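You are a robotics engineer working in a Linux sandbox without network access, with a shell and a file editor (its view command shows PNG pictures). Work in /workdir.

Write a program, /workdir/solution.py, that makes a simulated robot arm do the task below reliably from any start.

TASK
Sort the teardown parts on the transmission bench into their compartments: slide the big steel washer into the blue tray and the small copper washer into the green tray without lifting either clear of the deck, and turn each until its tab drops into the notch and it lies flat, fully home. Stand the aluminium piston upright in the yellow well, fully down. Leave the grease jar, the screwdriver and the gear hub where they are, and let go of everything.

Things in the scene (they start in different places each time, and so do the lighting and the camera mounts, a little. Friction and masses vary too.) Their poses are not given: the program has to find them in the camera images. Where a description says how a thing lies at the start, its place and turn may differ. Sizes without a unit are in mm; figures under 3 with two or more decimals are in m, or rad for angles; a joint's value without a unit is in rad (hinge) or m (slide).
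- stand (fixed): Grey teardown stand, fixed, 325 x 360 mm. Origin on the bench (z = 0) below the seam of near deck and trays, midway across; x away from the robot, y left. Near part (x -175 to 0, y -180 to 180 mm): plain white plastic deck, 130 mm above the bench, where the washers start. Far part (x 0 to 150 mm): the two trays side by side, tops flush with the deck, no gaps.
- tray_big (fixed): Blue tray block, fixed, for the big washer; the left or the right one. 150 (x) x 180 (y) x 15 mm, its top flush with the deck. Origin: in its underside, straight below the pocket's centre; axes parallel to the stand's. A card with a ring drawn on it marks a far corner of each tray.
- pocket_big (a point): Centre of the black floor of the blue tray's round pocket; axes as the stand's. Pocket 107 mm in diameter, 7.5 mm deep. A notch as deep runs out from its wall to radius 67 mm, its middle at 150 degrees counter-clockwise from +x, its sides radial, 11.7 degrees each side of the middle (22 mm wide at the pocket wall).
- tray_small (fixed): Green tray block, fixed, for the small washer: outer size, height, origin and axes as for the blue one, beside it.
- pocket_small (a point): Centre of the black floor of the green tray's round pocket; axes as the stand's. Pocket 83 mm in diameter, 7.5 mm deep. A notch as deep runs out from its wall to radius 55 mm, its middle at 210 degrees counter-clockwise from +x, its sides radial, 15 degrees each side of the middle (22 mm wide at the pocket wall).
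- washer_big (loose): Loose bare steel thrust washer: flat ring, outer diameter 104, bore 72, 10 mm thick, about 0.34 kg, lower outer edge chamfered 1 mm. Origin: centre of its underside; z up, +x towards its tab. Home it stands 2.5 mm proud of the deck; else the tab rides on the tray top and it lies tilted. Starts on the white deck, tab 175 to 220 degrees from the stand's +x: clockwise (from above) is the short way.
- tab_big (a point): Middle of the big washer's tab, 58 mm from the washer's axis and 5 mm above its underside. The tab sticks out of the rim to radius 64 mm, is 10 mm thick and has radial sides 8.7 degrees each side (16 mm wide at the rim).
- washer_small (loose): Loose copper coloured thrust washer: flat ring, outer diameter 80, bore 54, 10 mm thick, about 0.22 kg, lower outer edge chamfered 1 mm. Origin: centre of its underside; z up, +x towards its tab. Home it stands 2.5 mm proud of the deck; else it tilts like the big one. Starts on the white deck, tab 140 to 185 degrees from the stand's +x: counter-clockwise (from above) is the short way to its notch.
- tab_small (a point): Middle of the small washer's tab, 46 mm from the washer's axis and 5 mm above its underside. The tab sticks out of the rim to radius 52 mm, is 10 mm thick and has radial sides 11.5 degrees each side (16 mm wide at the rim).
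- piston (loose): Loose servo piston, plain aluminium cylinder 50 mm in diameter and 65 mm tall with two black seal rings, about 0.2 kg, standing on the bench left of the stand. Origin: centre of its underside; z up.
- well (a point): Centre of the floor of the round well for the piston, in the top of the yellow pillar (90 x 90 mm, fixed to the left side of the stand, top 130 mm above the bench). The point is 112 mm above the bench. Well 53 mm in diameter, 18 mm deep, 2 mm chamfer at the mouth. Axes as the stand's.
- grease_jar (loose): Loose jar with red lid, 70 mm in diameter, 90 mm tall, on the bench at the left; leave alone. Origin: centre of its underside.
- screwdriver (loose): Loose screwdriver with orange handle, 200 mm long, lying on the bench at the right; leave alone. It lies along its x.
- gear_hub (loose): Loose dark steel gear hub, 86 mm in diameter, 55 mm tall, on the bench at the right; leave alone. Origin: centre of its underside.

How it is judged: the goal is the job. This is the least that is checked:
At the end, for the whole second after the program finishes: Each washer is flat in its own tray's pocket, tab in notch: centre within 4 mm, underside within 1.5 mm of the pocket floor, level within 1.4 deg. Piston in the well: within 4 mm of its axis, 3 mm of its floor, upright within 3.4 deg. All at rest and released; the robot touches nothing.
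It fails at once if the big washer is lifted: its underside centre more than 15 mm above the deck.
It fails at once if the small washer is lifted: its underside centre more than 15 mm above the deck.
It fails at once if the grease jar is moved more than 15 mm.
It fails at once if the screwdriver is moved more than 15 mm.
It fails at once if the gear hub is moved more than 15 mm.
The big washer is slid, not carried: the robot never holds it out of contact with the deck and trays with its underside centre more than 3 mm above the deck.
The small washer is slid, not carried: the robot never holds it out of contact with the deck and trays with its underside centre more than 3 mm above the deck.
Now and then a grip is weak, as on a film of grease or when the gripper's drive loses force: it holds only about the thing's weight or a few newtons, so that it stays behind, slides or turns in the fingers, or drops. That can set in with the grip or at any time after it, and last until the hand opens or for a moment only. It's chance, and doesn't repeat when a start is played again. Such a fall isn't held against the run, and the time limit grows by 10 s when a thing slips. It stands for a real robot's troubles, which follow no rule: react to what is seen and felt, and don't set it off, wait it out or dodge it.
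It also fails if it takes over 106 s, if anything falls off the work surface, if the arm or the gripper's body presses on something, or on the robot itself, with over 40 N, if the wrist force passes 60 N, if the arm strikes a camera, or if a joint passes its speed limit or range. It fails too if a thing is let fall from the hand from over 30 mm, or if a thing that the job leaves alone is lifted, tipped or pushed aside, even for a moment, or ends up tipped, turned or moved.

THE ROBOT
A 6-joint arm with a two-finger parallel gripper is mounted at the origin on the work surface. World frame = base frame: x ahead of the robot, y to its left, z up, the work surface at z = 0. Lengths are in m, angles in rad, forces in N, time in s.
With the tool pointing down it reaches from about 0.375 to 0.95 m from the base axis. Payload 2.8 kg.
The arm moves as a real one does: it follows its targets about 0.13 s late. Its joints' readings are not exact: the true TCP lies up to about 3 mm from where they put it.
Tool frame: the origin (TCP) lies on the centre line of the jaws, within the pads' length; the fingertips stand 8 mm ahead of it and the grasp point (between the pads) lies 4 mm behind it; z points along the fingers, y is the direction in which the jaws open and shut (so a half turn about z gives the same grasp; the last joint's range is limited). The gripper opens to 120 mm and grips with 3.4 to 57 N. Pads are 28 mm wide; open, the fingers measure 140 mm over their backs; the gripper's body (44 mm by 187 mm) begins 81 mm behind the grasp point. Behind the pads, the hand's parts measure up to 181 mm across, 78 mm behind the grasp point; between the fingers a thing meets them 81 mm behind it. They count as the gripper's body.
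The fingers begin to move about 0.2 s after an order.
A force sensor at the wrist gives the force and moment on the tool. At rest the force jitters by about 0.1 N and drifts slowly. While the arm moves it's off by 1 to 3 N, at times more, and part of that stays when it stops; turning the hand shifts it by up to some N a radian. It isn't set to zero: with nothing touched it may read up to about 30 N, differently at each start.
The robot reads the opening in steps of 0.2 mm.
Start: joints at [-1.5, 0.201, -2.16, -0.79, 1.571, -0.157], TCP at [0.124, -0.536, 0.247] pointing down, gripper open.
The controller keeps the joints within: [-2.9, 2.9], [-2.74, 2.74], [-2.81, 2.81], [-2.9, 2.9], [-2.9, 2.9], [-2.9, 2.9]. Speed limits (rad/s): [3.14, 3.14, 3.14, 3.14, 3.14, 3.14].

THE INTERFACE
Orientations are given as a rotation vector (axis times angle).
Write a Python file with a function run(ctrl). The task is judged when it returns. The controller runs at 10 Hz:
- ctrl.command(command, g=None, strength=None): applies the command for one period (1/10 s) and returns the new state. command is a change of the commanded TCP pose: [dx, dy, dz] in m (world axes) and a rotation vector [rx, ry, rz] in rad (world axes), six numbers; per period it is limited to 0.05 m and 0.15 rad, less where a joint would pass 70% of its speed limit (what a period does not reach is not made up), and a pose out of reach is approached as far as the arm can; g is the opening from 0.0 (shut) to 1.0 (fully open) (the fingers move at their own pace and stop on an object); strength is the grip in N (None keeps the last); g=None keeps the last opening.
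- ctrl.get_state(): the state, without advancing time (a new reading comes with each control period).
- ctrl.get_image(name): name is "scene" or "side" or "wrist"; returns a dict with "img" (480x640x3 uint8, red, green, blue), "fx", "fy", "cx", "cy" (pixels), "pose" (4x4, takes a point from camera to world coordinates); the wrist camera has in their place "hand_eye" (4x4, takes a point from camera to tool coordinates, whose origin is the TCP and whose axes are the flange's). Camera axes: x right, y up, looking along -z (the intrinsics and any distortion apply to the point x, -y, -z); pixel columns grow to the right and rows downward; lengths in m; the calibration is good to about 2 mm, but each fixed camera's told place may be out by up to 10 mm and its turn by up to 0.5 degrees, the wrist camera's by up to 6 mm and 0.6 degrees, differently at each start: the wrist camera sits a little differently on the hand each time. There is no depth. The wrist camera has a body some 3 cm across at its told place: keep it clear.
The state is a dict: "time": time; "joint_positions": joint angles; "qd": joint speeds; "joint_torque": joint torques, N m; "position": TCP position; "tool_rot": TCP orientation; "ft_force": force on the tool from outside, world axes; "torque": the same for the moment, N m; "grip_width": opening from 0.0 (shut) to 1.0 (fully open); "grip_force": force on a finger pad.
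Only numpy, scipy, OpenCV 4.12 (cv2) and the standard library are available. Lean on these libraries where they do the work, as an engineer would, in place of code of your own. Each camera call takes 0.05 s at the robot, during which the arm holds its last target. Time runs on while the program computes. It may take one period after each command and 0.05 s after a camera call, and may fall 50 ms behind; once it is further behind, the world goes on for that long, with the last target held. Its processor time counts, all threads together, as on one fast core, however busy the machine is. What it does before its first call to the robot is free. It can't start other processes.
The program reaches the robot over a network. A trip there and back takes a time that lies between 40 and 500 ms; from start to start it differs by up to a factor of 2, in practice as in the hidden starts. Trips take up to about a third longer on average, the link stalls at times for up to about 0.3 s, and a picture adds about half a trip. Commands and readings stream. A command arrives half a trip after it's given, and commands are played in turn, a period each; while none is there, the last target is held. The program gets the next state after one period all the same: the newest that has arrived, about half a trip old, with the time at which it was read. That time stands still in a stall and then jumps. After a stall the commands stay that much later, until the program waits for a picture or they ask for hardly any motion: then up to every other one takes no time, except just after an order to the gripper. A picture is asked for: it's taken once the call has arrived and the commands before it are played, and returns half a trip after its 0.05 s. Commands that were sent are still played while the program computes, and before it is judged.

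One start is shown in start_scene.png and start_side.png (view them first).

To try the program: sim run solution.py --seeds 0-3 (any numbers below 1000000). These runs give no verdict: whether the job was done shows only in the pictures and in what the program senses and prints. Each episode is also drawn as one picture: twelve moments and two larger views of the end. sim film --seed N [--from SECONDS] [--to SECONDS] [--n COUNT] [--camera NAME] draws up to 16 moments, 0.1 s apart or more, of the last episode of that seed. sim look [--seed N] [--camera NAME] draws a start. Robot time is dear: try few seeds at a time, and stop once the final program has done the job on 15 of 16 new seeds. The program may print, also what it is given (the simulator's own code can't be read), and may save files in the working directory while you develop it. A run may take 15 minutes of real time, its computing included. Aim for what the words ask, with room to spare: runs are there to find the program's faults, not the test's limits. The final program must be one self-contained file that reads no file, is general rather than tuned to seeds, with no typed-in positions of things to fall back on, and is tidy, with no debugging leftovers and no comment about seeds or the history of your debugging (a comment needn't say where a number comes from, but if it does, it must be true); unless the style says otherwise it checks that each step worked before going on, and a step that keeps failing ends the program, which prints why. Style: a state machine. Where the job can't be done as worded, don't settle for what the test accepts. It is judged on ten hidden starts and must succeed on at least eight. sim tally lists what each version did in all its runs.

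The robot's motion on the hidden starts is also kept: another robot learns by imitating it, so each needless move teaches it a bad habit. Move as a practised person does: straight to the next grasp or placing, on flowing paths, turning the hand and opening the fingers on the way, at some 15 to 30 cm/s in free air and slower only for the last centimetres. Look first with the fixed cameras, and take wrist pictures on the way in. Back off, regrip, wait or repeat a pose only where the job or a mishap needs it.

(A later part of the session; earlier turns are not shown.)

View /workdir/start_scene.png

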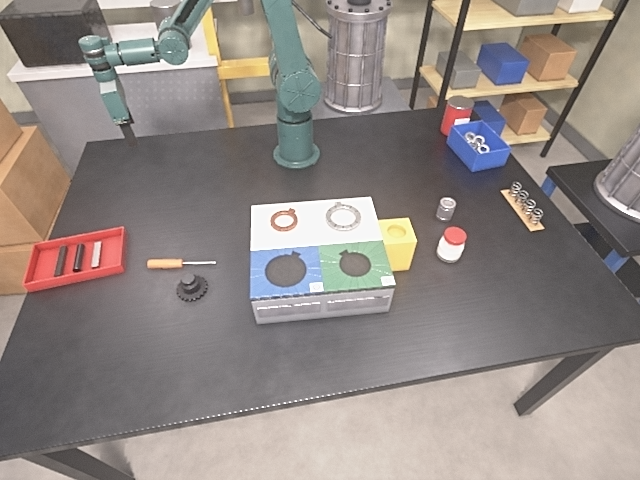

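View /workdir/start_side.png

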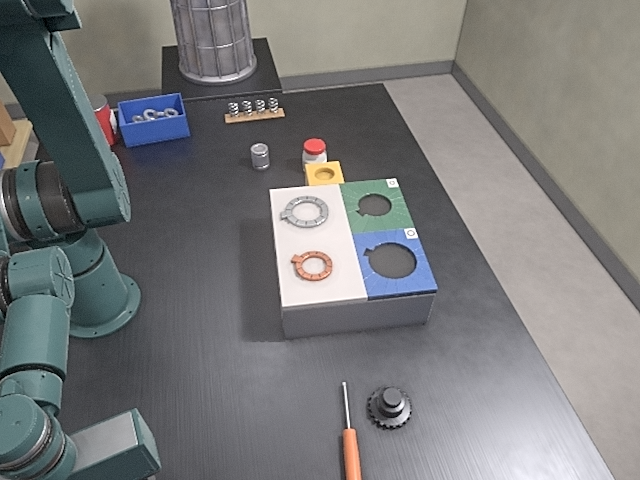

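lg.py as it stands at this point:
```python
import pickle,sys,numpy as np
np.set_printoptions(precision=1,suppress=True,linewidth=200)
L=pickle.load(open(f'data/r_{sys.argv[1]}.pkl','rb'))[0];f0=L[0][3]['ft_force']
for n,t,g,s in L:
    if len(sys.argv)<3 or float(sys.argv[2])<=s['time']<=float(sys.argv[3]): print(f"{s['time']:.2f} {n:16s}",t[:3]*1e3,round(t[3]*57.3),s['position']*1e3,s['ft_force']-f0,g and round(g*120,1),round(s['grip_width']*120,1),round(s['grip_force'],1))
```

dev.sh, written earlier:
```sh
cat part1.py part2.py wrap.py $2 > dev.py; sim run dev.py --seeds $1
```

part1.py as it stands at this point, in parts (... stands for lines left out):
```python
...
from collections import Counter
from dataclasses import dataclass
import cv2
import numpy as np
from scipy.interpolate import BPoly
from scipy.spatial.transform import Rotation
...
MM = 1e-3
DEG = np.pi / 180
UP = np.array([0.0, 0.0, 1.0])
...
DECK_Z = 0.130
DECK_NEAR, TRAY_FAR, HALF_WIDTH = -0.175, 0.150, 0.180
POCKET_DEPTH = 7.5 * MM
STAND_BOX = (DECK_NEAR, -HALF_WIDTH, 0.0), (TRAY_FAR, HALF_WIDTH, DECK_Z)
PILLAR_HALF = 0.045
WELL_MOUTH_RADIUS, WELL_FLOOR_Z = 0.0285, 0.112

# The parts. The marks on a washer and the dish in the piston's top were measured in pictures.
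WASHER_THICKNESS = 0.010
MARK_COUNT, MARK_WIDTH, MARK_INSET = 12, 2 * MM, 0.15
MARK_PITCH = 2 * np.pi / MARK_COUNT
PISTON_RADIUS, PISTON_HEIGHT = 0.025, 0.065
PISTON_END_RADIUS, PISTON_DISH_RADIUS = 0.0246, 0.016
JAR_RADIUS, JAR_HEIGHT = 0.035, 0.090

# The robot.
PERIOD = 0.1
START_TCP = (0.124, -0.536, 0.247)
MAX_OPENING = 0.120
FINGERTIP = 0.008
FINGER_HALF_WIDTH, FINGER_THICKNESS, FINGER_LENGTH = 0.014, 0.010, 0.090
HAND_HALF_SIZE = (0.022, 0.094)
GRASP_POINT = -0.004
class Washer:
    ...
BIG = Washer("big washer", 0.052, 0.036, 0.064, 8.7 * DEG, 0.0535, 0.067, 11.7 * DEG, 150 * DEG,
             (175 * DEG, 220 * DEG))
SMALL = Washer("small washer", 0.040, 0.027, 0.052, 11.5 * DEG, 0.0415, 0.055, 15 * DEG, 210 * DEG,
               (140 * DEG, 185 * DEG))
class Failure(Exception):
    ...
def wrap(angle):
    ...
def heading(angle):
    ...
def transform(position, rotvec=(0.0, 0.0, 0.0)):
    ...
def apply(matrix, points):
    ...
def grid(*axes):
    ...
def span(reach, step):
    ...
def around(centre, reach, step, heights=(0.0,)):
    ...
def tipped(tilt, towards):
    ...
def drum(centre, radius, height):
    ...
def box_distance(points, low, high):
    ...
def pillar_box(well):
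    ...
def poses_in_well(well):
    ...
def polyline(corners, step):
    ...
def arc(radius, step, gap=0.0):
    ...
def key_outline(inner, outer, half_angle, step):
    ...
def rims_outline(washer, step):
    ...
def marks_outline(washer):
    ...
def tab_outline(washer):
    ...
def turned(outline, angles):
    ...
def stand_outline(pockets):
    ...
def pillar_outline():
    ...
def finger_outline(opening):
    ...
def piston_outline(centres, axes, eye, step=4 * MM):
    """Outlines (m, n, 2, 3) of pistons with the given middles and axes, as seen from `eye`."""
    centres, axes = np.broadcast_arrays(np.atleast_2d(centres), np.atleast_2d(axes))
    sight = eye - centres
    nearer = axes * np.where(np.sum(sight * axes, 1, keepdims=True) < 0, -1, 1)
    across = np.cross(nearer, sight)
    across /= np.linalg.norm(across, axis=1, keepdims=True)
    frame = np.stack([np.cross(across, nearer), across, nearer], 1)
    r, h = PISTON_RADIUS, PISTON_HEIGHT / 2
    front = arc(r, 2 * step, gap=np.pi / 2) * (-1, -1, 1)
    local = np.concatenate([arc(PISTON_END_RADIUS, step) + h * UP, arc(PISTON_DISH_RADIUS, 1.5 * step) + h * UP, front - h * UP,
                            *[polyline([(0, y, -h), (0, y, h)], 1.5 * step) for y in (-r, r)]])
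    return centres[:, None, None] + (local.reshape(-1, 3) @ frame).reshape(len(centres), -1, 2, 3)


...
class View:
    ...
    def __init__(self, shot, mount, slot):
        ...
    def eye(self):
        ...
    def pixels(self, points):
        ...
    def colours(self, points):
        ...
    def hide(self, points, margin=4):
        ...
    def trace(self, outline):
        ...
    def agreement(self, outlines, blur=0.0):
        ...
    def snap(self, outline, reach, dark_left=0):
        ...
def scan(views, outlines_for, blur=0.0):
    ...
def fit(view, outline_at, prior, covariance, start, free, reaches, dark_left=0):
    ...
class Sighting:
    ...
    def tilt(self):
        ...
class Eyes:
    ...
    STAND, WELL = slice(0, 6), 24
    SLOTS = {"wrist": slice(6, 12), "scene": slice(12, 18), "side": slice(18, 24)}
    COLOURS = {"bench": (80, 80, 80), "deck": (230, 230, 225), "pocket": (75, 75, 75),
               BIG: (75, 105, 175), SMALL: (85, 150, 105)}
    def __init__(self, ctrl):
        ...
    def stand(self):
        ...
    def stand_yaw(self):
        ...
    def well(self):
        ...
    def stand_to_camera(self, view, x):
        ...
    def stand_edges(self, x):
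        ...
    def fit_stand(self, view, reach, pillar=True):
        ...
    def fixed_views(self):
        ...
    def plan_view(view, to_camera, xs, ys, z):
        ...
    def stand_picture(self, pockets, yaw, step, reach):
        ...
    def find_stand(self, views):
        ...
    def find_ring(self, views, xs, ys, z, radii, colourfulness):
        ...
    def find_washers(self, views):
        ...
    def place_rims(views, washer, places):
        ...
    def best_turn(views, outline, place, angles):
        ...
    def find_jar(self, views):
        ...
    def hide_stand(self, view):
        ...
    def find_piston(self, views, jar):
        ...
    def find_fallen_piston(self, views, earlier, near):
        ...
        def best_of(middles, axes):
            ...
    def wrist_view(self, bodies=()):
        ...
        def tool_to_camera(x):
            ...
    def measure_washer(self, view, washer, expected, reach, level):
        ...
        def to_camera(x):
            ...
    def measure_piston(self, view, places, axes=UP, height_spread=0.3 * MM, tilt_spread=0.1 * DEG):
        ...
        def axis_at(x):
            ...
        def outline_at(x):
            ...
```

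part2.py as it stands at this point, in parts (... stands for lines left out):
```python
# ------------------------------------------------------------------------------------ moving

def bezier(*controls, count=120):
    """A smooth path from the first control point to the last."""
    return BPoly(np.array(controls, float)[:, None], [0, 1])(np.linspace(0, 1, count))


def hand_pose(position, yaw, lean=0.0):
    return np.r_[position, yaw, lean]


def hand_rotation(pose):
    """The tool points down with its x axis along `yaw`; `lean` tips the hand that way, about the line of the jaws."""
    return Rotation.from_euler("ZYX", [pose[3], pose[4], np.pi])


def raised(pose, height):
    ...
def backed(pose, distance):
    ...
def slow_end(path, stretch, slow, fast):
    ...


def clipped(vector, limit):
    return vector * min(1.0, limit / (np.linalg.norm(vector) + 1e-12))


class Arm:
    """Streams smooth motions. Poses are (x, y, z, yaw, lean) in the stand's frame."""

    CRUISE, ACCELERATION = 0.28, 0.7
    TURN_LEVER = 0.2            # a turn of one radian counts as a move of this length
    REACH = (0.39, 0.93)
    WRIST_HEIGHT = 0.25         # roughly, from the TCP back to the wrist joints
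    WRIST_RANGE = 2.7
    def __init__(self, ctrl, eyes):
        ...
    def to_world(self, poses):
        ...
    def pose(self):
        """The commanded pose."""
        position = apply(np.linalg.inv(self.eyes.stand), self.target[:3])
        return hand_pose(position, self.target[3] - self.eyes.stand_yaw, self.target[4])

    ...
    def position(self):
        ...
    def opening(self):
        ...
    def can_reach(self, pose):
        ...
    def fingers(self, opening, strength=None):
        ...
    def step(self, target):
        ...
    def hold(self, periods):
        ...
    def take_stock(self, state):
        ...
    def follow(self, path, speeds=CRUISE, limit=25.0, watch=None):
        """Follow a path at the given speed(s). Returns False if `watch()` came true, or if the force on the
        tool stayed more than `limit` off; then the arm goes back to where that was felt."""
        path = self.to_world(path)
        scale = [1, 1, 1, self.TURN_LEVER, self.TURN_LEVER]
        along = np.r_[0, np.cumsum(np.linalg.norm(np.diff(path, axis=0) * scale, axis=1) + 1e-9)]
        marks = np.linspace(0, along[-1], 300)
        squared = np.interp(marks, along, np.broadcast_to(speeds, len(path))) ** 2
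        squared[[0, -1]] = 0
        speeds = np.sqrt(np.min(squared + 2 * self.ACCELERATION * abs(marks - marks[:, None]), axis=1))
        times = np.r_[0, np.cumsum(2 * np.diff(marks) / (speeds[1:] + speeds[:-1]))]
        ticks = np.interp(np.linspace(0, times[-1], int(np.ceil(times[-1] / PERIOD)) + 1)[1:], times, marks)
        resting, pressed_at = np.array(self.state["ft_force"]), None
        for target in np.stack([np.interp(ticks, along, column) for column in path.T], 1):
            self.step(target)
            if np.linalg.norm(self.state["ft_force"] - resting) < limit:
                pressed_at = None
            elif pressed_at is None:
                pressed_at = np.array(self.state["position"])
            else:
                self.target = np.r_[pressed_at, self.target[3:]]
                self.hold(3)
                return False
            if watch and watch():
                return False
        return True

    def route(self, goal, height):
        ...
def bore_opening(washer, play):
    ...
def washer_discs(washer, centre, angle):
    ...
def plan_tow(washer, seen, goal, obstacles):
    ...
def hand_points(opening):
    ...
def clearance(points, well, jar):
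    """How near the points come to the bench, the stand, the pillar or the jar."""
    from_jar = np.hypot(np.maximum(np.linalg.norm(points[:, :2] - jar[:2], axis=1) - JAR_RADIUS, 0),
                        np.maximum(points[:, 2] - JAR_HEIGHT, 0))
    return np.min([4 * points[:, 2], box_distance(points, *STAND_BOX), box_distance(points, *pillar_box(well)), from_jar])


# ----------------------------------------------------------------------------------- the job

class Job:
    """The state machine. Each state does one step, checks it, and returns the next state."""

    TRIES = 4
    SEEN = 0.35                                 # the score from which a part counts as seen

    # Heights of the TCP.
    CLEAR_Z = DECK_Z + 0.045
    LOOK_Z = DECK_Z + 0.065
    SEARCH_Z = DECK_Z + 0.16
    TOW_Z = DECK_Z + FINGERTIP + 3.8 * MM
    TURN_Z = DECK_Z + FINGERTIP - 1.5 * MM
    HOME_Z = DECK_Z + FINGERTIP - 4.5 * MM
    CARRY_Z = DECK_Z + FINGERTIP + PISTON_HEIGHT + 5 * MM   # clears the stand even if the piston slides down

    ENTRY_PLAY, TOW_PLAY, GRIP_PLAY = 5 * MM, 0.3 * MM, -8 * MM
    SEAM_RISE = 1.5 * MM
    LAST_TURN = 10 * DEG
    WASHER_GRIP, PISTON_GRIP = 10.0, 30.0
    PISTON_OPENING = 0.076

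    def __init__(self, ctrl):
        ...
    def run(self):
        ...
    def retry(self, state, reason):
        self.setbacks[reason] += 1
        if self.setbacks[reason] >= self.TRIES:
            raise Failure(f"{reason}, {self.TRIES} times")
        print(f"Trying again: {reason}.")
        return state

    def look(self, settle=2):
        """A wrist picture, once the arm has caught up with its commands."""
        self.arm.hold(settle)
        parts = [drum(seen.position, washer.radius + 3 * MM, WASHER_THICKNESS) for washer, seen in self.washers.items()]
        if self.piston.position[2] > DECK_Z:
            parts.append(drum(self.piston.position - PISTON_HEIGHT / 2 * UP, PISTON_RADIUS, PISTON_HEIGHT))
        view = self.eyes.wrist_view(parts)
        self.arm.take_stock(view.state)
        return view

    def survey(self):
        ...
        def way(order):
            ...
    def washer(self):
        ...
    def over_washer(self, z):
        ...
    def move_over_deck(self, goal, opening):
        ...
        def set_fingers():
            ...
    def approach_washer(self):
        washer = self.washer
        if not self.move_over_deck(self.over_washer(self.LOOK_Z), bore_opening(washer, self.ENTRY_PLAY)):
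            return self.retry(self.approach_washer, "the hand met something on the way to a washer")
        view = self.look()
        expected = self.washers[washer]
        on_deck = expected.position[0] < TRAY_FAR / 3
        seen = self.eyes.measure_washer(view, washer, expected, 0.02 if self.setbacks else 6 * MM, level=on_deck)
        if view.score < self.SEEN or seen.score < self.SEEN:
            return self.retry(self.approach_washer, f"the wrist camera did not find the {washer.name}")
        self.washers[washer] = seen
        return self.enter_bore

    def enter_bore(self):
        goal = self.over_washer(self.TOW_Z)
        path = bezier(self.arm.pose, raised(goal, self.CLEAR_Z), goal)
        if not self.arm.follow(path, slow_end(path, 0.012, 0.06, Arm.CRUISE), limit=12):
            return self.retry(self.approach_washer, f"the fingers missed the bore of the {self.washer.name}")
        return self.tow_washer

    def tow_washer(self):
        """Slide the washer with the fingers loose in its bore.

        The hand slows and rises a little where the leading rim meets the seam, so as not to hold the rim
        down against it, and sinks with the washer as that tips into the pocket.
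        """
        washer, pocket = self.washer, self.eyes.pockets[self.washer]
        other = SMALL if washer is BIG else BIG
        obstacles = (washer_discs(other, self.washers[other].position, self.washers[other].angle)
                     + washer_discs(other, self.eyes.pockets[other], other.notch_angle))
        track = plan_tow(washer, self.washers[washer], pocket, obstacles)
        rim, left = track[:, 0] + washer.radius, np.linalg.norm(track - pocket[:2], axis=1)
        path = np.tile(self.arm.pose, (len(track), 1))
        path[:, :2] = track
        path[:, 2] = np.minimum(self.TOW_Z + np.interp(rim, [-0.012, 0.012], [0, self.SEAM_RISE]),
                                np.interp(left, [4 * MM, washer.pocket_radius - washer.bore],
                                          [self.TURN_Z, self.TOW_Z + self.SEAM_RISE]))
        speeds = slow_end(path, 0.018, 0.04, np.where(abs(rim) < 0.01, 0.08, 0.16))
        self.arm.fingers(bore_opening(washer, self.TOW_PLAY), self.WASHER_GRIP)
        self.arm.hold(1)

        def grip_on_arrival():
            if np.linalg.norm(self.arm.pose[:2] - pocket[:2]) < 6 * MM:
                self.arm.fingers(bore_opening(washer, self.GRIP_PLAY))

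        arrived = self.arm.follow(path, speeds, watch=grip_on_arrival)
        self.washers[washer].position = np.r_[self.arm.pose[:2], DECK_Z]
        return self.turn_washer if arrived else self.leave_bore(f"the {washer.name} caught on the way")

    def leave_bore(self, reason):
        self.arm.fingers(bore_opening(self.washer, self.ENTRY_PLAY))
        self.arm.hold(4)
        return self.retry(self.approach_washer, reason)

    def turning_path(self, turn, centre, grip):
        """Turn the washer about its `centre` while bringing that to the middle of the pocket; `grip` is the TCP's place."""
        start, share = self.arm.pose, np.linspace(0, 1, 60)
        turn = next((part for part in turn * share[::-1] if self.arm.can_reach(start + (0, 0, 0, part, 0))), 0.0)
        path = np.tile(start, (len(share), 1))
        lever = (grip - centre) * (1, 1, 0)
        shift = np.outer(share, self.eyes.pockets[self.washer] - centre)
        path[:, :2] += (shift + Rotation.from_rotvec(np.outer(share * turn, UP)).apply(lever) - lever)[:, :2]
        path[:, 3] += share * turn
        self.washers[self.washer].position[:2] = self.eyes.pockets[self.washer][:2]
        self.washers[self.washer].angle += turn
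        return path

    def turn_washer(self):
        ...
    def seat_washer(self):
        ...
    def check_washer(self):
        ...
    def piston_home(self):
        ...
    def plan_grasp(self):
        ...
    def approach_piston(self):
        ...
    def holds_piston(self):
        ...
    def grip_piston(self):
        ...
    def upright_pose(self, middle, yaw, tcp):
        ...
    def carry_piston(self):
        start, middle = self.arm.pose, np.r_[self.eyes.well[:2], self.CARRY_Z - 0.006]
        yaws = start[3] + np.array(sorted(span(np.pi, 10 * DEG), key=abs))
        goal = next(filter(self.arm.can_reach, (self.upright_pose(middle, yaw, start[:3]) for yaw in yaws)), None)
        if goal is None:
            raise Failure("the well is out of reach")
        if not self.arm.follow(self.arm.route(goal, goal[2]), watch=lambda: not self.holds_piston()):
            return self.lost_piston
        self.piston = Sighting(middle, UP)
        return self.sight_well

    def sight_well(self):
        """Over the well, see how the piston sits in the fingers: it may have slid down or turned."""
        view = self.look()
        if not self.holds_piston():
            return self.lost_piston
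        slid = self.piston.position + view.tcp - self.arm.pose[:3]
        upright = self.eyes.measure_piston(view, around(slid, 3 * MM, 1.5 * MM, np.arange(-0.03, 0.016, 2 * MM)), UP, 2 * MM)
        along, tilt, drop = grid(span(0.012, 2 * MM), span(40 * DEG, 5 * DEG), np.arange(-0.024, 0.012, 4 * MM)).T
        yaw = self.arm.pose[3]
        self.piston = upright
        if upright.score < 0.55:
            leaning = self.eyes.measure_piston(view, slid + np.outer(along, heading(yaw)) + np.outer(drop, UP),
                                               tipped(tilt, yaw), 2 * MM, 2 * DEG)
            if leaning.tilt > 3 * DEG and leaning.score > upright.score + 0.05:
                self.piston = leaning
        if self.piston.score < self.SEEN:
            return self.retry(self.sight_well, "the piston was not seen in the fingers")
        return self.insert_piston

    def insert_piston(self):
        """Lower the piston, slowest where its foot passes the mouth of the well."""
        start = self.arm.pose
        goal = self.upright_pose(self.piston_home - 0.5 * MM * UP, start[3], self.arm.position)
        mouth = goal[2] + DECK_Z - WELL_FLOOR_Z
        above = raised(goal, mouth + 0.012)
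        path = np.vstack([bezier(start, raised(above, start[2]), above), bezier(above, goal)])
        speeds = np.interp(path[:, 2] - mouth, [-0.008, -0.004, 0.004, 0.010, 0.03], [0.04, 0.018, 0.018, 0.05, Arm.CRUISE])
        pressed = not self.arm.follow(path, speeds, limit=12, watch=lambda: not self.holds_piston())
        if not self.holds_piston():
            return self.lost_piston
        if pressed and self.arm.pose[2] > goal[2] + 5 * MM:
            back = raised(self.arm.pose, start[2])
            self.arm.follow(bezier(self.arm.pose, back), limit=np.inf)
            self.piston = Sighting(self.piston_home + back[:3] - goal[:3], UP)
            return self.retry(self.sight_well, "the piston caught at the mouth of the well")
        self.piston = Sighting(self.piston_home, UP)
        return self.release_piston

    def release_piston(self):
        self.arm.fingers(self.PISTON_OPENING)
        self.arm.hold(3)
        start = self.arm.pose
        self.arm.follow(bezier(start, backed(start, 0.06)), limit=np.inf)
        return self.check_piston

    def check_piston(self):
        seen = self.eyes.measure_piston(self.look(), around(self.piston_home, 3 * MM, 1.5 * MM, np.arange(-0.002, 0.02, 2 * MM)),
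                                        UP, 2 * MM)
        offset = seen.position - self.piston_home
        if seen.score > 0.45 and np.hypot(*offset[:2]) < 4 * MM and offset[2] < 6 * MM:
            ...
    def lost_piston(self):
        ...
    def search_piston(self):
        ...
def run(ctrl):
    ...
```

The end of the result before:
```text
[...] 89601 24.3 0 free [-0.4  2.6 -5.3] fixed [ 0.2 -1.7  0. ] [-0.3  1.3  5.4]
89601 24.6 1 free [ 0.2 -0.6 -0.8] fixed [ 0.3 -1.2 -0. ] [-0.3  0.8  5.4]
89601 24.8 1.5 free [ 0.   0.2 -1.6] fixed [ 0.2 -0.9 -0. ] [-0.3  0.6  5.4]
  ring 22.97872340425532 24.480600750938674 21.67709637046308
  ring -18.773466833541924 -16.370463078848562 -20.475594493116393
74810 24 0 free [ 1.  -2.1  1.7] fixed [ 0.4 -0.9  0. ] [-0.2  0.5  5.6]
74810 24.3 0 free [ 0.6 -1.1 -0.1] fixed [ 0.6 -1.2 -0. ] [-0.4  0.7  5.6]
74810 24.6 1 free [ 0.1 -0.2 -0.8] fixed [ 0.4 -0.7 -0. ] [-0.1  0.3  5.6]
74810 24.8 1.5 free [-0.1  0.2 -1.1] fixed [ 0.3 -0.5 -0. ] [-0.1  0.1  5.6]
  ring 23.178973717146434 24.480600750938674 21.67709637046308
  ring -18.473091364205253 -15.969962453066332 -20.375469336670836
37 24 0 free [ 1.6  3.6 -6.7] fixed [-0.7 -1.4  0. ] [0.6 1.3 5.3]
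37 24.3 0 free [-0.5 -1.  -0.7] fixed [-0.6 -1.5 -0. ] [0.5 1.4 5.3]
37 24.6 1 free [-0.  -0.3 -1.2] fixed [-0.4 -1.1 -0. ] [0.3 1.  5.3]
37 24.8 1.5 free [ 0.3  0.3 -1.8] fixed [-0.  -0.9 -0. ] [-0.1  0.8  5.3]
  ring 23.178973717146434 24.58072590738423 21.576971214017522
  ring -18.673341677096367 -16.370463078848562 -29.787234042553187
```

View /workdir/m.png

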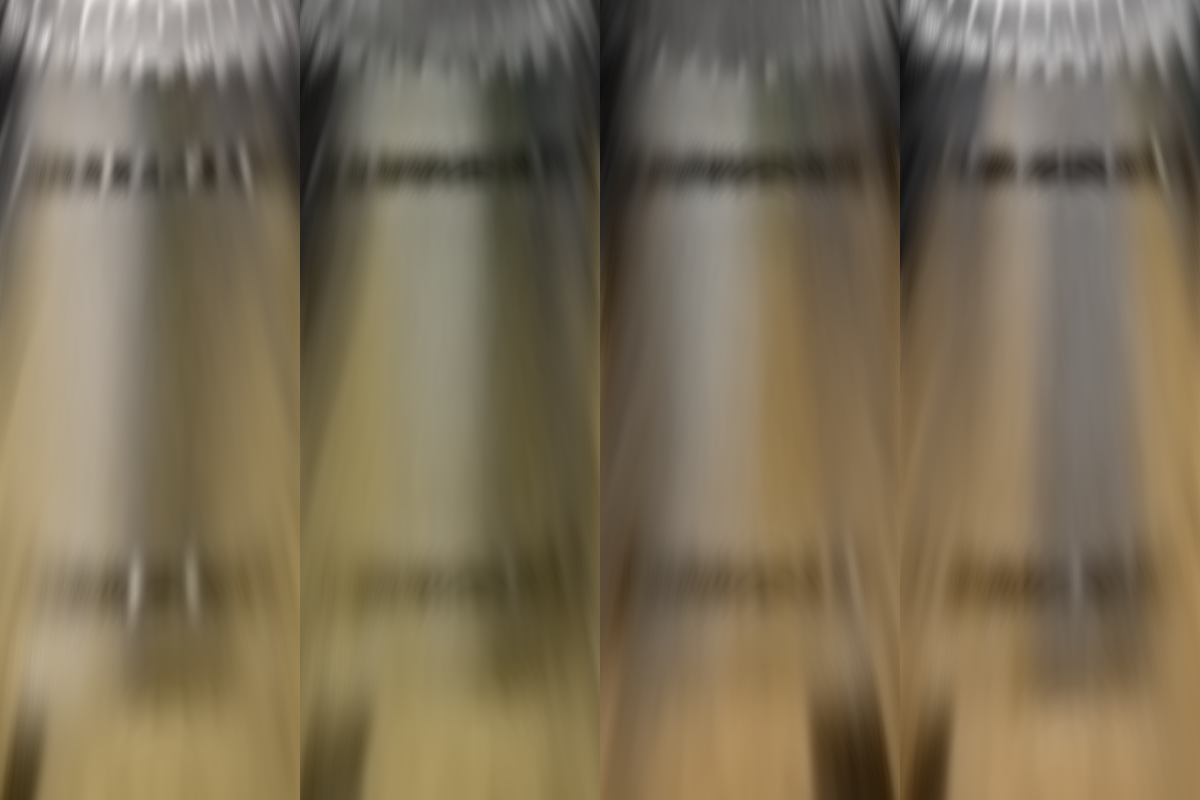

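```bash
cd /workdir; python3 - <<'E'
s=open('part1.py').read()
a=s.index('    r, h = PISTON_RADIUS, PISTON_HEIGHT / 2\n');b=s.index('    return centres[:, None, None]')
s=s[:a]+'''    r, h = PISTON_RADIUS, PISTON_HEIGHT / 2 - PISTON_ROUNDING
    front = arc(r - PISTON_ROUNDING / 2, 1.5 * step, gap=np.pi / 2) * (-1, -1, 1)
    local = np.concatenate([arc(r - PISTON_ROUNDING / 2, step) + h * UP, front - h * UP,
                            *[polyline([(0, y, -h), (0, y, h)], 1.5 * step) for y in (-r, r)]])
'''+s[b:]
s=s.replace("PISTON_END_RADIUS, PISTON_DISH_RADIUS = 0.0246, 0.016","PISTON_ROUNDING = 1 * MM")
open('part1.py','w').write(s)

s=open('part2.py').read()
s=s.replace('''def hand_pose(position, yaw, lean=0.0):
    return np.r_[position, yaw, lean]''','''def hand_pose(position, yaw, lean=0.0):
    """A pose is (x, y, z, yaw, lean, rock); see hand_rotation."""
    return np.r_[position, yaw, lean, 0.0]''')
s=s.replace('''about the line of the jaws."""
    return Rotation.from_euler("ZYX", [pose[3], pose[4], np.pi])''','''about the line of the jaws,
    and `rock` tips it back towards the robot."""
    return Rotation.from_euler("y", -pose[5]) * Rotation.from_euler("ZYX", [pose[3], pose[4], np.pi])''')
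s=s.replace("Poses are (x, y, z, yaw, lean) in","Poses are in").replace("scale = [1, 1, 1, self.TURN_LEVER, self.TURN_LEVER]","scale = [1] * 3 + [self.TURN_LEVER] * 3")
s=s.replace("return hand_pose(position, self.target[3] - self.eyes.stand_yaw, self.target[4])","return np.r_[position, self.target[3] - self.eyes.stand_yaw, self.target[4:]]")
s=s.replace("(0, 0, 0, part, 0)","(0, 0, 0, part, 0, 0)")
a=s.index('    def tow_washer');b=s.index('    def leave_bore')
s=s[:a]+'''    def tow_washer(self):
        """Slide the washer to its pocket.

        Its leading rim would catch at the seam, so up to there the fingers grip the bore and rock the washer
        back on to its trailing rim. Then they go loose, and sink with the washer as it tips into the pocket.
        """
        washer, pocket = self.washer, self.eyes.pockets[self.washer]
        other = SMALL if washer is BIG else BIG
        obstacles = (washer_discs(other, self.washers[other].position, self.washers[other].angle)
                     + washer_discs(other, self.eyes.pockets[other], other.notch_angle))
        track = plan_tow(washer, self.washers[washer], pocket, obstacles)
        rim = track[:, 0] + washer.radius
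        gone, left = (np.linalg.norm(track - end, axis=1) for end in track[[0, -1]])
        path = np.tile(self.arm.pose, (len(track), 1))
        path[:, :2] = track
        path[:, 2] = np.interp(left, [4 * MM, washer.pocket_radius - washer.bore], [self.TURN_Z, self.TOW_Z])
        if rim[0] < self.PAST_SEAM:
            path[:, 5] = self.ROCK * np.minimum(np.interp(gone, [0, 0.025], [0, 1]),
                                                np.interp(rim - self.PAST_SEAM, [0.005, 0.04], [1, 0]))

        def set_fingers():
            place = self.arm.pose[:2]
            grip = place[0] + washer.radius < self.PAST_SEAM or np.linalg.norm(place - pocket[:2]) < 6 * MM
            self.arm.fingers(bore_opening(washer, self.GRIP_PLAY if grip else self.TOW_PLAY), self.WASHER_GRIP)

        set_fingers()
        self.arm.hold(2)
        arrived = self.arm.follow(path, slow_end(path, 0.018, 0.04, np.where(abs(rim) < 0.012, 0.1, 0.16)), watch=set_fingers)
        self.washers[washer].position = np.r_[self.arm.pose[:2], DECK_Z]
        return self.turn_washer if arrived else self.leave_bore(f"the {washer.name} caught on the way")

'''+s[b:]
s=s.replace("    SEAM_RISE = 1.5 * MM\n","    ROCK, PAST_SEAM = 1.8 * DEG, 6 * MM\n").replace("FINGERTIP + 3.8 * MM","FINGERTIP + 4 * MM")
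s=s.replace("0.02 if self.setbacks else 6 * MM","0.021")
s=s.replace("def look(self, settle=2)","def look(self, settle=3)")
s=s.replace('''        if not self.arm.follow(self.arm.route(goal, goal[2])''','''        if not self.arm.follow(self.arm.route(goal, goal[2])''')
a=s.index('    def sight_well');b=s.index('    def release_piston')
s=s[:a]+'''    def sight_well(self):
        """Over the well, see how the piston sits in the fingers: as it was gripped, or slid down, or turned."""
        view = self.look(4)
        if not self.holds_piston():
            return self.lost_piston
        expected = self.piston.position + view.tcp - self.arm.pose[:3]
        seen = self.eyes.measure_piston(view, around(expected, 3 * MM, 1.5 * MM, np.arange(-0.03, 0.016, 2 * MM)), UP, 2 * MM)
        if abs(seen.position[2] - expected[2]) < 3 * MM:
            seen = self.eyes.measure_piston(view, around(expected, 3 * MM, MM))
        if seen.score < 0.55:
            along, tilt, drop = grid(span(0.012, 2 * MM), span(40 * DEG, 5 * DEG), np.arange(-0.024, 0.012, 4 * MM)).T
            yaw = self.arm.pose[3]
            turned_over = self.eyes.measure_piston(view, expected + np.outer(along, heading(yaw)) + np.outer(drop, UP),
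                                                   tipped(tilt, yaw), 2 * MM, 2 * DEG)
            if turned_over.score > seen.score + 0.05:
                seen = turned_over
        if seen.score < self.SEEN:
            return self.retry(self.sight_well, "the piston was not seen in the fingers")
        self.piston = seen
        return self.insert_piston

    def insert_piston(self):
        """Lower the piston, slowest where its foot passes the mouth of the well, and feel that it goes down."""
        start = self.arm.pose
        outward = heading(np.arctan2(*self.arm.target[1::-1]) - self.eyes.stand_yaw)
        goal = self.upright_pose(self.piston_home - 0.5 * MM * UP - self.SINKING_DRIFT * outward, start[3], self.arm.position)
        mouth = goal[2] + DECK_Z - WELL_FLOOR_Z
        above = raised(goal, mouth + 0.012)
        path = np.vstack([bezier(start, raised(above, start[2]), above), bezier(above, goal)])
        speeds = np.interp(path[:, 2] - mouth, [-0.010, -0.006, 0.003, 0.010, 0.03], [0.035, 0.02, 0.02, 0.05, Arm.CRUISE])
        if self.arm.follow(path, speeds, limit=6, watch=lambda: not self.holds_piston()):
            for _ in range(6):
                if self.arm.position[2] > goal[2] + 3 * MM:
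                    self.arm.hold(1)
        if not self.holds_piston():
            return self.lost_piston
        if self.arm.position[2] > goal[2] + 5 * MM:
            back = raised(goal, start[2])
            self.arm.follow(bezier(self.arm.pose, back), limit=np.inf)
            self.piston = Sighting(self.piston_home + back[:3] - goal[:3], UP)
            return self.retry(self.sight_well, "the piston caught at the mouth of the well")
        self.piston = Sighting(self.piston_home, UP)
        return self.release_piston

'''+s[b:]
s=s.replace("    PISTON_OPENING = 0.076\n","    PISTON_OPENING = 0.076\n    SINKING_DRIFT = 0.8 * MM                    # the arm creeps outwards by this while it goes down slowly\n")
open('part2.py','w').write(s)
E
bash dev.sh 0-3 | cut -c1-200;  python3 lg.py 72441 4.6 7.2;echo; python3 lg.py 74810 4.6 6.8; echo;python3 lg.py 37 4.3 6.4
```

```text
seed 0: ran (36.19 s, 0.72 s of it while the program computed)
  peaks (forces smoothed over 0.04 s; joint_speed as a share of its limit): {'wrist_N': 53.54, 'joint_speed': 0.43}
  printed:
      4.0 approach_washer big washer rel [-179.2  183.6    7.5] ang 213.8 tilt 0.0 sc 0.82 tcp-obj [-1.4 -3.6 64.6] open 35.3 S [ 591.4 -142.2    0.5] [-8.6 63. ]
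      9.0 turn_washer big washer rel [-0.4 -0.4  2.6] ang 159.4 tilt 4.6 sc 0.90 tcp-obj [ 0.5 -1.  10.7] open 47.8 S [ 591.4 -141.4    0.6] [-14.2  49.4]
      10.4 check_washer big washer rel [ 1.   1.2 -1.8] ang 150.9 tilt 0.1 sc 0.90 tcp-obj [-0.8 -1.  11.9] open 35.5 S [ 591.3 -142.1    0.5] [-12.9  62. ]
      12.2 approach_washer small washer rel [-169.  -183.2    7.5] ang 141.2 tilt 0.0 sc 0.80 tcp-obj [ 2.4 -1.2 64.9] open 13.9 S [ 591.6 -142.4    0.4] [-20.9  50.8]
      17.3 turn_washer small washer rel [-0.  -0.5  2.1] ang 201.0 tilt 5.6 sc 0.87 tcp-obj [ 0.8  0.2 11.2] open 26.8 S [ 591.1 -141.6    0.4] [-10.5  58.5]
      18.8 check_washer small washer rel [ 0.9 -1.6 -0.5] ang 208.8 tilt 0.8 sc 0.85 tcp-obj [-0.3  0.8 10.8] open 14.1 S [ 591.4 -141.5    0.6] [ 4.7 60.5]
      21.3 approach_piston  rel [-102.   210.1 -112. ] ang 0.0 tilt 0.0 sc 0.75 tcp-obj [ -0.1   1.5 142.1] open 76.0 S [ 591.4 -141.5    0.6] 
      25.3 sight_well  rel [ 1.  -0.9 57.2] ang 0.0 tilt 0.0 sc 0.60 tcp-obj [-0.7  1.8  6.6] open 49.6 S [ 590.9 -141.8    0.3] 
      25.3 sight_well  rel [ 1.  -0.8 57.1] ang 0.0 tilt 0.0 sc 0.60 tcp-obj [-0.8  1.7  6.7] open 49.6 S [ 590.9 -141.8    0.3] 
    Trying again: the piston caught at the mouth of the well.
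      28.0 sight_well  rel [ 0.1 -3.6 63.7] ang 0.0 tilt 0.0 sc 0.49 tcp-obj [-1.9  5.1 -0.5] open 49.6 S [ 590.9 -141.6    0.3] 
      28.1 sight_well  rel [-1.6  3.5 53.8] ang 0.0 tilt 9.6 sc 0.54 tcp-obj [-0.2 -1.9  9.5] open 49.6 S [ 590.9 -141.6    0.3] 
    Trying again: the piston caught at the mouth of the well.
      31.6 sight_well  rel [-0.6 -3.  63.8] ang 0.0 tilt 0.0 sc 0.69 tcp-obj [ 0.2 -0.  -1.2] open 49.6 S [ 590.8 -141.8    0.6] 
      34.8 check_piston  rel [1.1 0.9 1.2] ang 0.0 tilt 0.0 sc 0.62 tcp-obj [ 2.2 -9.  54.5] open 76.0 S [ 591.  -142.1    0.8] 
    DONE
    key 72441 H [-3.1  2.8 -0.7] [ 0.2 -0.3 -0.1]
seed 1: ran (30.22 s, 0.57 s of it while the program computed)
  peaks (forces smoothed over 0.04 s; joint_speed as a share of its limit): {'wrist_N': 38.67, 'joint_speed': 0.27}
  printed:
      3.8 approach_washer big washer rel [-171.8   -4.9    7.5] ang 181.2 tilt 0.0 sc 0.81 tcp-obj [ 0.1 -4.8 64.5] open 35.3 S [559.5  59.2   0.1] [11.7 71.4]
      7.8 turn_washer big washer rel [0.6 0.3 2.2] ang 160.2 tilt 5.0 sc 0.88 tcp-obj [ 0.1 -0.8 10.9] open 48.0 S [558.8  59.9   0.2] [-13.7  59.8]
      9.3 check_washer big washer rel [ 1.5 -0.2 -1.4] ang 150.8 tilt 0.3 sc 0.89 tcp-obj [-2.2 -0.5 11.4] open 35.5 S [559.   59.7   0.1] [-10.5  95.3]
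      11.3 approach_washer small washer rel [-163.9   -3.3    7.5] ang 173.4 tilt 0.0 sc 0.68 tcp-obj [ 4.8 -9.2 64.7] open 13.9 S [558.6  59.9  -0. ] [-15.7  16.9]
    Trying again: the small washer caught on the way.
      15.1 approach_washer small washer rel [-102.5    0.6    7.5] ang 183.3 tilt 0.0 sc 0.70 tcp-obj [-5.7 -0.4 62.9] open 13.9 S [559.6  59.5   0.4] [-20.9  16.8]
      18.6 turn_washer small washer rel [ 0.5 -0.1  2.1] ang 200.0 tilt 6.0 sc 0.80 tcp-obj [ 0.6 -0.4 11.6] open 27.0 S [558.6  60.    0.2] [-10.5  50.5]
      20.0 check_washer small washer rel [ 1.7 -1.2 -0.6] ang 208.4 tilt 1.4 sc 0.74 tcp-obj [-0.3  0.2 11.4] open 14.1 S [558.7  60.2   0.4] [-2.7 55.5]
      22.1 approach_piston  rel [  56.  119. -112.] ang 0.0 tilt 0.0 sc 0.72 tcp-obj [  0.6  -0.6 142.5] open 76.0 S [558.3  61.2   0.4] 
      25.7 sight_well  rel [ 0.5  1.6 57.3] ang 0.0 tilt 0.0 sc 0.62 tcp-obj [0.  0.5 6.1] open 49.6 S [558.   59.6   0.2] 
      25.7 sight_well  rel [ 0.5  1.8 57.1] ang 0.0 tilt 0.0 sc 0.61 tcp-obj [0.  0.3 6.3] open 49.6 S [558.   59.6   0.2] 
      28.9 check_piston  rel [0.2 0.5 0.2] ang 0.0 tilt 0.0 sc 0.62 tcp-obj [-2.2 -0.9 63.8] open 76.0 S [558.3  60.    0.4] 
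    DONE
    key 89601 H [ 2.5  1.8 -0.7] [ 0.2 -0.2  0. ]
seed 2: ran (29.24 s, 0.53 s of it while the program computed)
  peaks (forces smoothed over 0.04 s; joint_speed as a share of its limit): {'wrist_N': 20.01, 'joint_speed': 0.42}
  printed:
      3.5 approach_washer small washer rel [-166.3 -181.8    7.5] ang 155.2 tilt 0.0 sc 0.76 tcp-obj [ 3.2  4.9 65.2] open 13.9 S [593.6 -79.   -0.8] [-20.9  42. ]
      8.3 turn_washer small washer rel [ 1.1 -0.5  3.1] ang 196.0 tilt 4.8 sc 0.69 tcp-obj [ 0.3 -0.2 10.1] open 26.8 S [592.6 -78.1  -0.7] [-21.9  70.7]
      9.7 check_washer small washer rel [ 1.2 -0.7 -1.5] ang 209.4 tilt 0.5 sc 0.78 tcp-obj [-0.8  0.4 12.1] open 14.1 S [592.3 -78.2  -0.8] [ 2.7 61.8]
      11.4 approach_washer big washer rel [-166.4  178.1    7.5] ang 218.4 tilt 0.0 sc 0.84 tcp-obj [ 1.9 -0.4 64.6] open 35.3 S [592.3 -78.5  -0.8] [-2.9 70.3]
      16.4 turn_washer big washer rel [-0.3  0.6  3. ] ang 160.3 tilt 3.5 sc 0.90 tcp-obj [-0.4 -1.5 10.5] open 47.6 S [593.1 -78.7  -0.6] [-4.1 87.8]
      17.8 check_washer big washer rel [ 0.3  1.4 -1.8] ang 150.8 tilt 0.1 sc 0.91 tcp-obj [-0.8 -1.2 12.4] open 35.5 S [593.3 -79.   -0.5] [-10.5 108.2]
      20.9 approach_piston  rel [-202.7  114.1 -112. ] ang 0.0 tilt 0.0 sc 0.70 tcp-obj [  0.4  -0.4 143.2] open 76.0 S [593.1 -78.1  -0.7] 
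      24.8 sight_well  rel [-0.8 -1.1 58.7] ang 0.0 tilt 0.0 sc 0.64 tcp-obj [0.7 2.1 3.8] open 49.6 S [592.8 -78.5  -0.4] 
      24.8 sight_well  rel [-0.3 -0.  57.1] ang 0.0 tilt 0.0 sc 0.55 tcp-obj [0.2 1.  5.4] open 49.6 S [592.8 -78.5  -0.4] 
      27.8 check_piston  rel [-1.6 -3.6  3.5] ang 0.0 tilt 0.0 sc 0.48 tcp-obj [ 0.3  4.  59.2] open 76.0 S [593.1 -78.1   0. ] 
    DONE
    key 37 H [-2.   3.3  0.7] [0.  0.1 0.6]
seed 3: ran (32.79 s, 0.67 s of it while the program computed)
  peaks (forces smoothed over 0.04 s; joint_speed as a share of its limit): {'wrist_N': 34.58, 'joint_speed': 0.42}
  printed:
      3.9 approach_washer big washer rel [-167.     3.1    7.5] ang 187.9 tilt 0.0 sc 0.83 tcp-obj [ 3.1  1.8 64.1] open 35.3 S [617.  -62.1   0.5] [-5.1 78.3]
    Trying again: the big washer caught on the way.
      7.8 approach_washer big washer rel [-115.1   -1.3    7.5] ang 187.8 tilt 0.0 sc 0.86 tcp-obj [-5.2 -0.3 62.7] open 35.3 S [617.7 -62.3   1.4] [-7.8 83. ]
      11.6 turn_washer big washer rel [ 0.5 -0.3  3.5] ang 158.7 tilt 4.4 sc 0.87 tcp-obj [ 0.7 -0.5 10.5] open 48.0 S [616.7 -61.1   1.2] [-4.2 86.4]
      13.0 check_washer big washer rel [ 1.3 -0.1 -0.5] ang 152.2 tilt 0.1 sc 0.89 tcp-obj [-1.5  0.  10.2] open 35.5 S [617.1 -62.1   1.4] [-13.4  81.1]
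      15.2 approach_washer small washer rel [-168.4    3.5    7.5] ang 140.0 tilt 0.0 sc 0.80 tcp-obj [ 5.1 -3.3 64.6] open 13.9 S [616.  -61.3   1.4] [-34.9  57.1]
      19.8 turn_washer small washer rel [-1.  -0.5  2.6] ang 200.5 tilt 5.8 sc 0.79 tcp-obj [ 0.8  0.6 11.1] open 27.0 S [616.3 -61.1   1.2] [-10.5  49.1]
      21.4 check_washer small washer rel [ 0.2 -0.8 -1.7] ang 207.8 tilt 0.2 sc 0.84 tcp-obj [-0.7  1.4 11. ] open 13.9 S [616.4 -61.    1.2] [ 6.9 74.1]
      24.0 approach_piston  rel [-114.4  186.1 -112. ] ang 0.0 tilt 0.0 sc 0.76 tcp-obj [  4.6  -0.3 142.8] open 76.0 S [616.4 -61.    1.2] 
      28.1 sight_well  rel [ 1.4  0.3 58.6] ang 0.0 tilt 0.0 sc 0.65 tcp-obj [-0.4  0.6  4.7] open 49.6 S [615.5 -61.6   1.1] 
      28.1 sight_well  rel [ 1.3  1.2 57.2] ang 0.0 tilt 0.0 sc 0.58 tcp-obj [-0.3 -0.3  6.2] open 49.6 S [615.5 -61.6   1.1] 
      31.4 check_piston  rel [-0.4 -0.4  0.4] ang 0.0 tilt 0.0 sc 0.57 tcp-obj [-1.5 -0.3 63.2] open 76.0 S [615.9 -61.    1.4] 
    DONE
    key 74810 H [-1.7 -0.2 -2. ] [ 0.1 -0.3  0.1]
seed 0 drawn, picture: /workdir/pics/film_32_0.png
seed 1 drawn, picture: /workdir/pics/film_32_1.png
seed 2 drawn, picture: /workdir/pics/film_32_2.png
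seed 3 drawn, picture: /workdir/pics/film_32_3.png
4 run
4.67 enter_bore       [501.8 -34.7 145.6] -65 [505.1 -35.5 155.9] [ 0.1 -0.3 -0.6] 35.3 35.3 0.0
4.76 tow_washer       [501.8 -34.7 142.6] -65 [504.6 -35.2 149.9] [ 0.1 -0.1  0. ] 63.4 35.3 0.0
4.86 tow_washer       [501.8 -34.7 142.6] -65 [503.4 -34.9 144.8] [ 0.2 -0.  -0.3] 63.4 35.3 0.0
4.96 tow_washer       [501.8 -34.7 142.6] -65 [502.8 -34.7 142.8] [ 0.   0.4 -0.1] 63.4 35.3 0.0
5.07 tow_washer       [503.8 -37.4 142.6] -65 [502.8 -34.7 142.8] [-1.2  1.3  1. ] 63.4 45.0 1.2
5.15 tow_washer       [509.8 -45.6 142.6] -65 [503.1 -35.  142.6] [-3.9  0.2  3.6] 63.4 48.2 9.7
5.26 tow_washer       [518.9 -58.  142.6] -65 [505.4 -36.4 142.1] [-6.1  5.5 13.6] 63.4 48.2 10.9
5.37 tow_washer       [528.3 -70.9 142.6] -65 [512.7 -45.8 141.7] [-4.   5.6 11.9] 63.4 48.2 10.9
5.46 tow_washer       [536.  -81.4 142.5] -65 [521.1 -57.4 141.6] [-2.5  3.5  5.6] 63.4 48.2 10.6
5.56 tow_washer       [541.9 -89.5 142.5] -65 [529.9 -69.8 141.6] [-2.1  3.6  5.8] 63.4 48.2 10.6
5.66 tow_washer       [547.8 -97.5 142.5] -65 [537.4 -80.9 141.6] [-1.2  2.5  3.9] 63.4 48.2 10.5
5.76 tow_washer       [ 553.7 -105.6  142.5] -65 [543.8 -90.3 141.6] [-1.5  2.4  3.6] 45.7 48.2 10.5
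5.86 tow_washer       [ 561.6 -116.4  142.5] -65 [548.2 -96.8 140.7] [-21.9  12.2  19.7] 45.7 47.6 14.2
5.97 tow_washer       [ 570.9 -129.2  142.5] -65 [ 555.4 -106.7  139.6] [ 3.8  0.1 -1.5] 45.7 46.2 8.1
6.06 tow_washer       [ 580.3 -142.   142.5] -65 [ 564.9 -119.2  140.5] [ 1.3  3.  -2.1] 45.7 47.6 6.2
6.17 tow_washer       [ 589.6 -154.9  142.4] -65 [ 574.9 -132.8  140.5] [-1.5  1.5  1.1] 45.7 45.8 1.0
6.25 tow_washer       [ 599.  -167.8  142.4] -65 [ 582.9 -143.4  140.6] [-2.  2.  1.] 45.7 45.6 1.3
6.36 tow_washer       [ 608.4 -180.7  142.4] -65 [ 593.1 -157.3  140.5] [-1.4  2.2  1.3] 45.7 45.6 1.6
6.46 tow_washer       [ 617.8 -193.6  142.4] -65 [ 602.4 -170.1  140.3] [-1.5  2.2  1.2] 45.7 45.6 1.8
6.56 tow_washer       [ 627.1 -206.6  142.4] -65 [ 611.8 -183.1  140.3] [-3.   1.6  2.1] 45.7 45.6 2.0
6.66 tow_washer       [ 636.2 -219.2  142.4] -65 [ 621.2 -195.9  140.2] [-1.   3.3  3.2] 45.7 45.6 2.2
6.76 tow_washer       [ 642.  -227.4  142.3] -65 [ 630.5 -208.6  140.2] [-2.   2.9  3.5] 45.7 45.6 2.3
6.87 tow_washer       [ 644.4 -230.9  140.9] -65 [ 638.2 -220.2  139.7] [-0.8  2.4  2.2] 45.7 45.6 1.9
6.96 tow_washer       [ 646.6 -233.9  139.4] -65 [ 641.7 -226.7  138.9] [-1.3  1.2  0.5] 45.7 45.6 1.2
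7.06 tow_washer       [ 648.7 -236.9  137.9] -65 [ 644.2 -230.6  137.7] [-1.3  1.1 -0.5] 45.7 45.6 0.8
7.16 tow_washer       [ 650.8 -240.1  136.8] -65 [ 646.9 -234.3  137.3] [-1.7  2.1  1.8] 63.4 45.6 1.7

4.62 enter_bore       [ 527.  -151.   145.6] -81 [ 529.9 -148.8  159.5] [-0.5  0.4 -0.5] 35.3 35.3 0.0
4.72 tow_washer       [ 527.  -151.   142.6] -81 [ 529.7 -148.6  152.2] [ 0.1  0.5 -0.5] 63.4 35.3 0.0
4.83 tow_washer       [ 527.  -151.   142.6] -81 [ 528.8 -149.2  146.5] [-0.2  0.6 -0.5] 63.4 35.3 0.0
4.92 tow_washer       [ 527.  -151.   142.6] -81 [ 528.1 -149.7  143.2] [-0.2  0.2 -0.8] 63.4 35.3 0.0
5.03 tow_washer       [ 530.1 -151.   142.6] -81 [ 527.9 -150.4  142.6] [ 0.2  0.  -0.5] 63.4 35.6 0.0
5.12 tow_washer       [ 539.4 -150.9  142.6] -81 [ 527.8 -150.9  142.5] [-4.1  1.1  5.1] 63.4 48.4 10.2
5.22 tow_washer       [ 552.4 -150.9  142.6] -81 [ 528.7 -151.2  142.2] [-9.5  2.8 14.7] 63.4 48.4 10.8
5.33 tow_washer       [ 562.2 -150.8  142.6] -81 [ 535.7 -153.3  141.9] [-8.4  1.7 13.7] 63.4 48.4 11.2
5.42 tow_washer       [ 571.7 -150.8  142.6] -81 [ 545.4 -154.8  141.6] [-8.   0.9 12.7] 63.4 48.4 11.2
5.53 tow_washer       [ 581.4 -150.7  142.6] -81 [ 557.2 -155.2  141.5] [-4.2  0.4  4.9] 45.7 48.4 10.7
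5.62 tow_washer       [ 595.1 -150.7  142.6] -81 [ 567.  -155.3  141.5] [-4.7 -0.1  6. ] 45.7 48.4 10.7
5.72 tow_washer       [ 610.1 -150.6  142.6] -81 [ 574.5 -155.   139.7] [-21.5   2.6  17.5] 45.7 36.8 11.3
5.82 tow_washer       [ 625.3 -150.5  142.6] -81 [ 586.7 -153.2  139.7] [-20.9   6.4  17.2] 45.7 11.9 11.6
5.92 tow_washer       [ 574.5 -155.   139.7] -81 [ 601.  -154.9  138.2] [-14.2  -0.4   6.6] 45.7 19.6 8.0
6.03 tow_washer       [ 574.5 -155.   139.7] -81 [ 621.2 -154.2  141.4] [-1.1 -1.2  0. ] 45.7 40.7 0.0
6.12 tow_washer       [ 574.5 -155.   139.7] -81 [ 627.6 -154.3  140.1] [ 2.4 -2.  -0.1] 45.7 45.0 0.0
6.22 tow_washer       [ 574.5 -155.   139.7] -81 [ 608.3 -152.2  138.9] [4.5 2.5 3.8] 35.3 45.6 2.4
6.33 tow_washer       [ 574.5 -155.   139.7] -81 [ 586.  -153.6  138.8] [3.2 0.5 5.9] 35.3 45.6 3.1
6.41 tow_washer       [ 574.5 -155.   139.7] -81 [ 579.3 -153.9  138.1] [4.4 1.  6.1] 35.3 45.6 2.7
6.52 tow_washer       [ 574.5 -155.   139.7] -81 [ 577.9 -153.9  138.1] [4.5 0.2 5.6] 35.3 45.6 3.7
6.62 approach_washer  [ 574.5 -155.   139.7] -81 [ 576.7 -154.5  138. ] [-1.7  0.5 11.1] 35.3 36.8 5.6
6.72 approach_washer  [ 574.5 -155.   142.8] -81 [ 576.7 -154.5  138. ] [-1.5  0.6 11.1] 35.3 35.6 5.6

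4.37 tow_washer       [ 491.8 -159.2  141.1] -122 [ 493.3 -158.3  142.1] [-0.2 -0.1  0. ] 44.2 13.9 0.0
4.47 tow_washer       [ 491.8 -159.2  141.1] -122 [ 492.9 -158.7  141.3] [0.2 0.3 0.5] 44.2 13.9 0.0
4.56 tow_washer       [ 494.3 -157.1  141.1] -122 [ 492.8 -158.9  141.2] [-1.   0.2  2. ] 44.2 26.2 8.6
4.66 tow_washer       [ 501.7 -150.9  141.1] -122 [ 493.5 -159.2  141.1] [-3.7  0.8  5.9] 44.2 26.2 8.7
4.77 tow_washer       [ 513.  -141.3  141.1] -122 [ 497.8 -156.4  140.8] [-5.3 -4.4 10.3] 44.2 26.2 10.1
4.86 tow_washer       [ 524.9 -131.3  141.1] -122 [ 506.5 -148.8  140.5] [-4.8 -4.2 10.2] 44.2 26.2 10.1
4.96 tow_washer       [ 535.6 -122.3  141.2] -122 [ 518.7 -138.4  140.5] [-3.  -2.1  3.5] 44.2 26.2 9.2
5.07 tow_washer       [ 543.1 -115.9  141.2] -122 [ 530.8 -128.1  140.5] [-2.6 -2.2  3.9] 44.2 26.4 9.2
5.17 tow_washer       [ 550.6 -109.6  141.2] -122 [ 540.3 -119.6  140.5] [-2.5 -2.3  3.5] 44.2 26.4 9.1
5.26 tow_washer       [ 558.  -103.3  141.2] -122 [ 547.8 -112.7  140.5] [-1.8 -1.8  4.1] 25.5 26.4 9.1
5.37 tow_washer       [566.3 -96.3 141.2] -122 [ 554.6 -106.2  139.9] [-6.2 -2.8  4.5] 25.5 26.6 9.5
5.47 tow_washer       [577.8 -86.5 141.2] -122 [564.6 -98.1 140.5] [-5.1 -3.4  5.9] 25.5 27.2 10.7
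5.57 tow_washer       [589.6 -76.4 141.2] -122 [576.  -87.6 140.3] [-1.4 -0.2  1.3] 25.5 26.2 0.9
5.67 tow_washer       [601.4 -66.4 141.2] -122 [586.9 -77.6 139.6] [-1.6 -2.3  0.9] 25.5 25.5 1.2
5.76 tow_washer       [613.2 -56.2 141.2] -122 [597.7 -68.  139.5] [-1.  -1.9  1.6] 25.5 25.5 1.3
5.87 tow_washer       [625.  -46.1 141.2] -122 [610.4 -57.1 139.5] [-2.2 -2.8  1.8] 25.5 25.5 1.3
5.97 tow_washer       [636.8 -35.9 141.2] -122 [622.2 -47.1 139.4] [-2.9 -1.4  2.4] 25.5 25.5 1.5
6.07 tow_washer       [648.6 -25.7 141.3] -122 [633.9 -37.1 139.4] [-3.2 -2.   3.5] 25.5 25.5 1.8
6.17 tow_washer       [659.7 -16.1 141.3] -122 [645.6 -27.  139.3] [-2.6 -2.   3.4] 25.5 25.5 1.9
6.26 tow_washer       [666.2 -10.4 141.3] -122 [655.4 -18.2 139.2] [-1.5 -2.4  2.9] 25.5 25.5 2.0
6.37 tow_washer       [669.1  -7.9 140.6] -122 [663.3 -10.8 138.8] [-1.1  0.   0.7] 25.5 25.5 1.5
```

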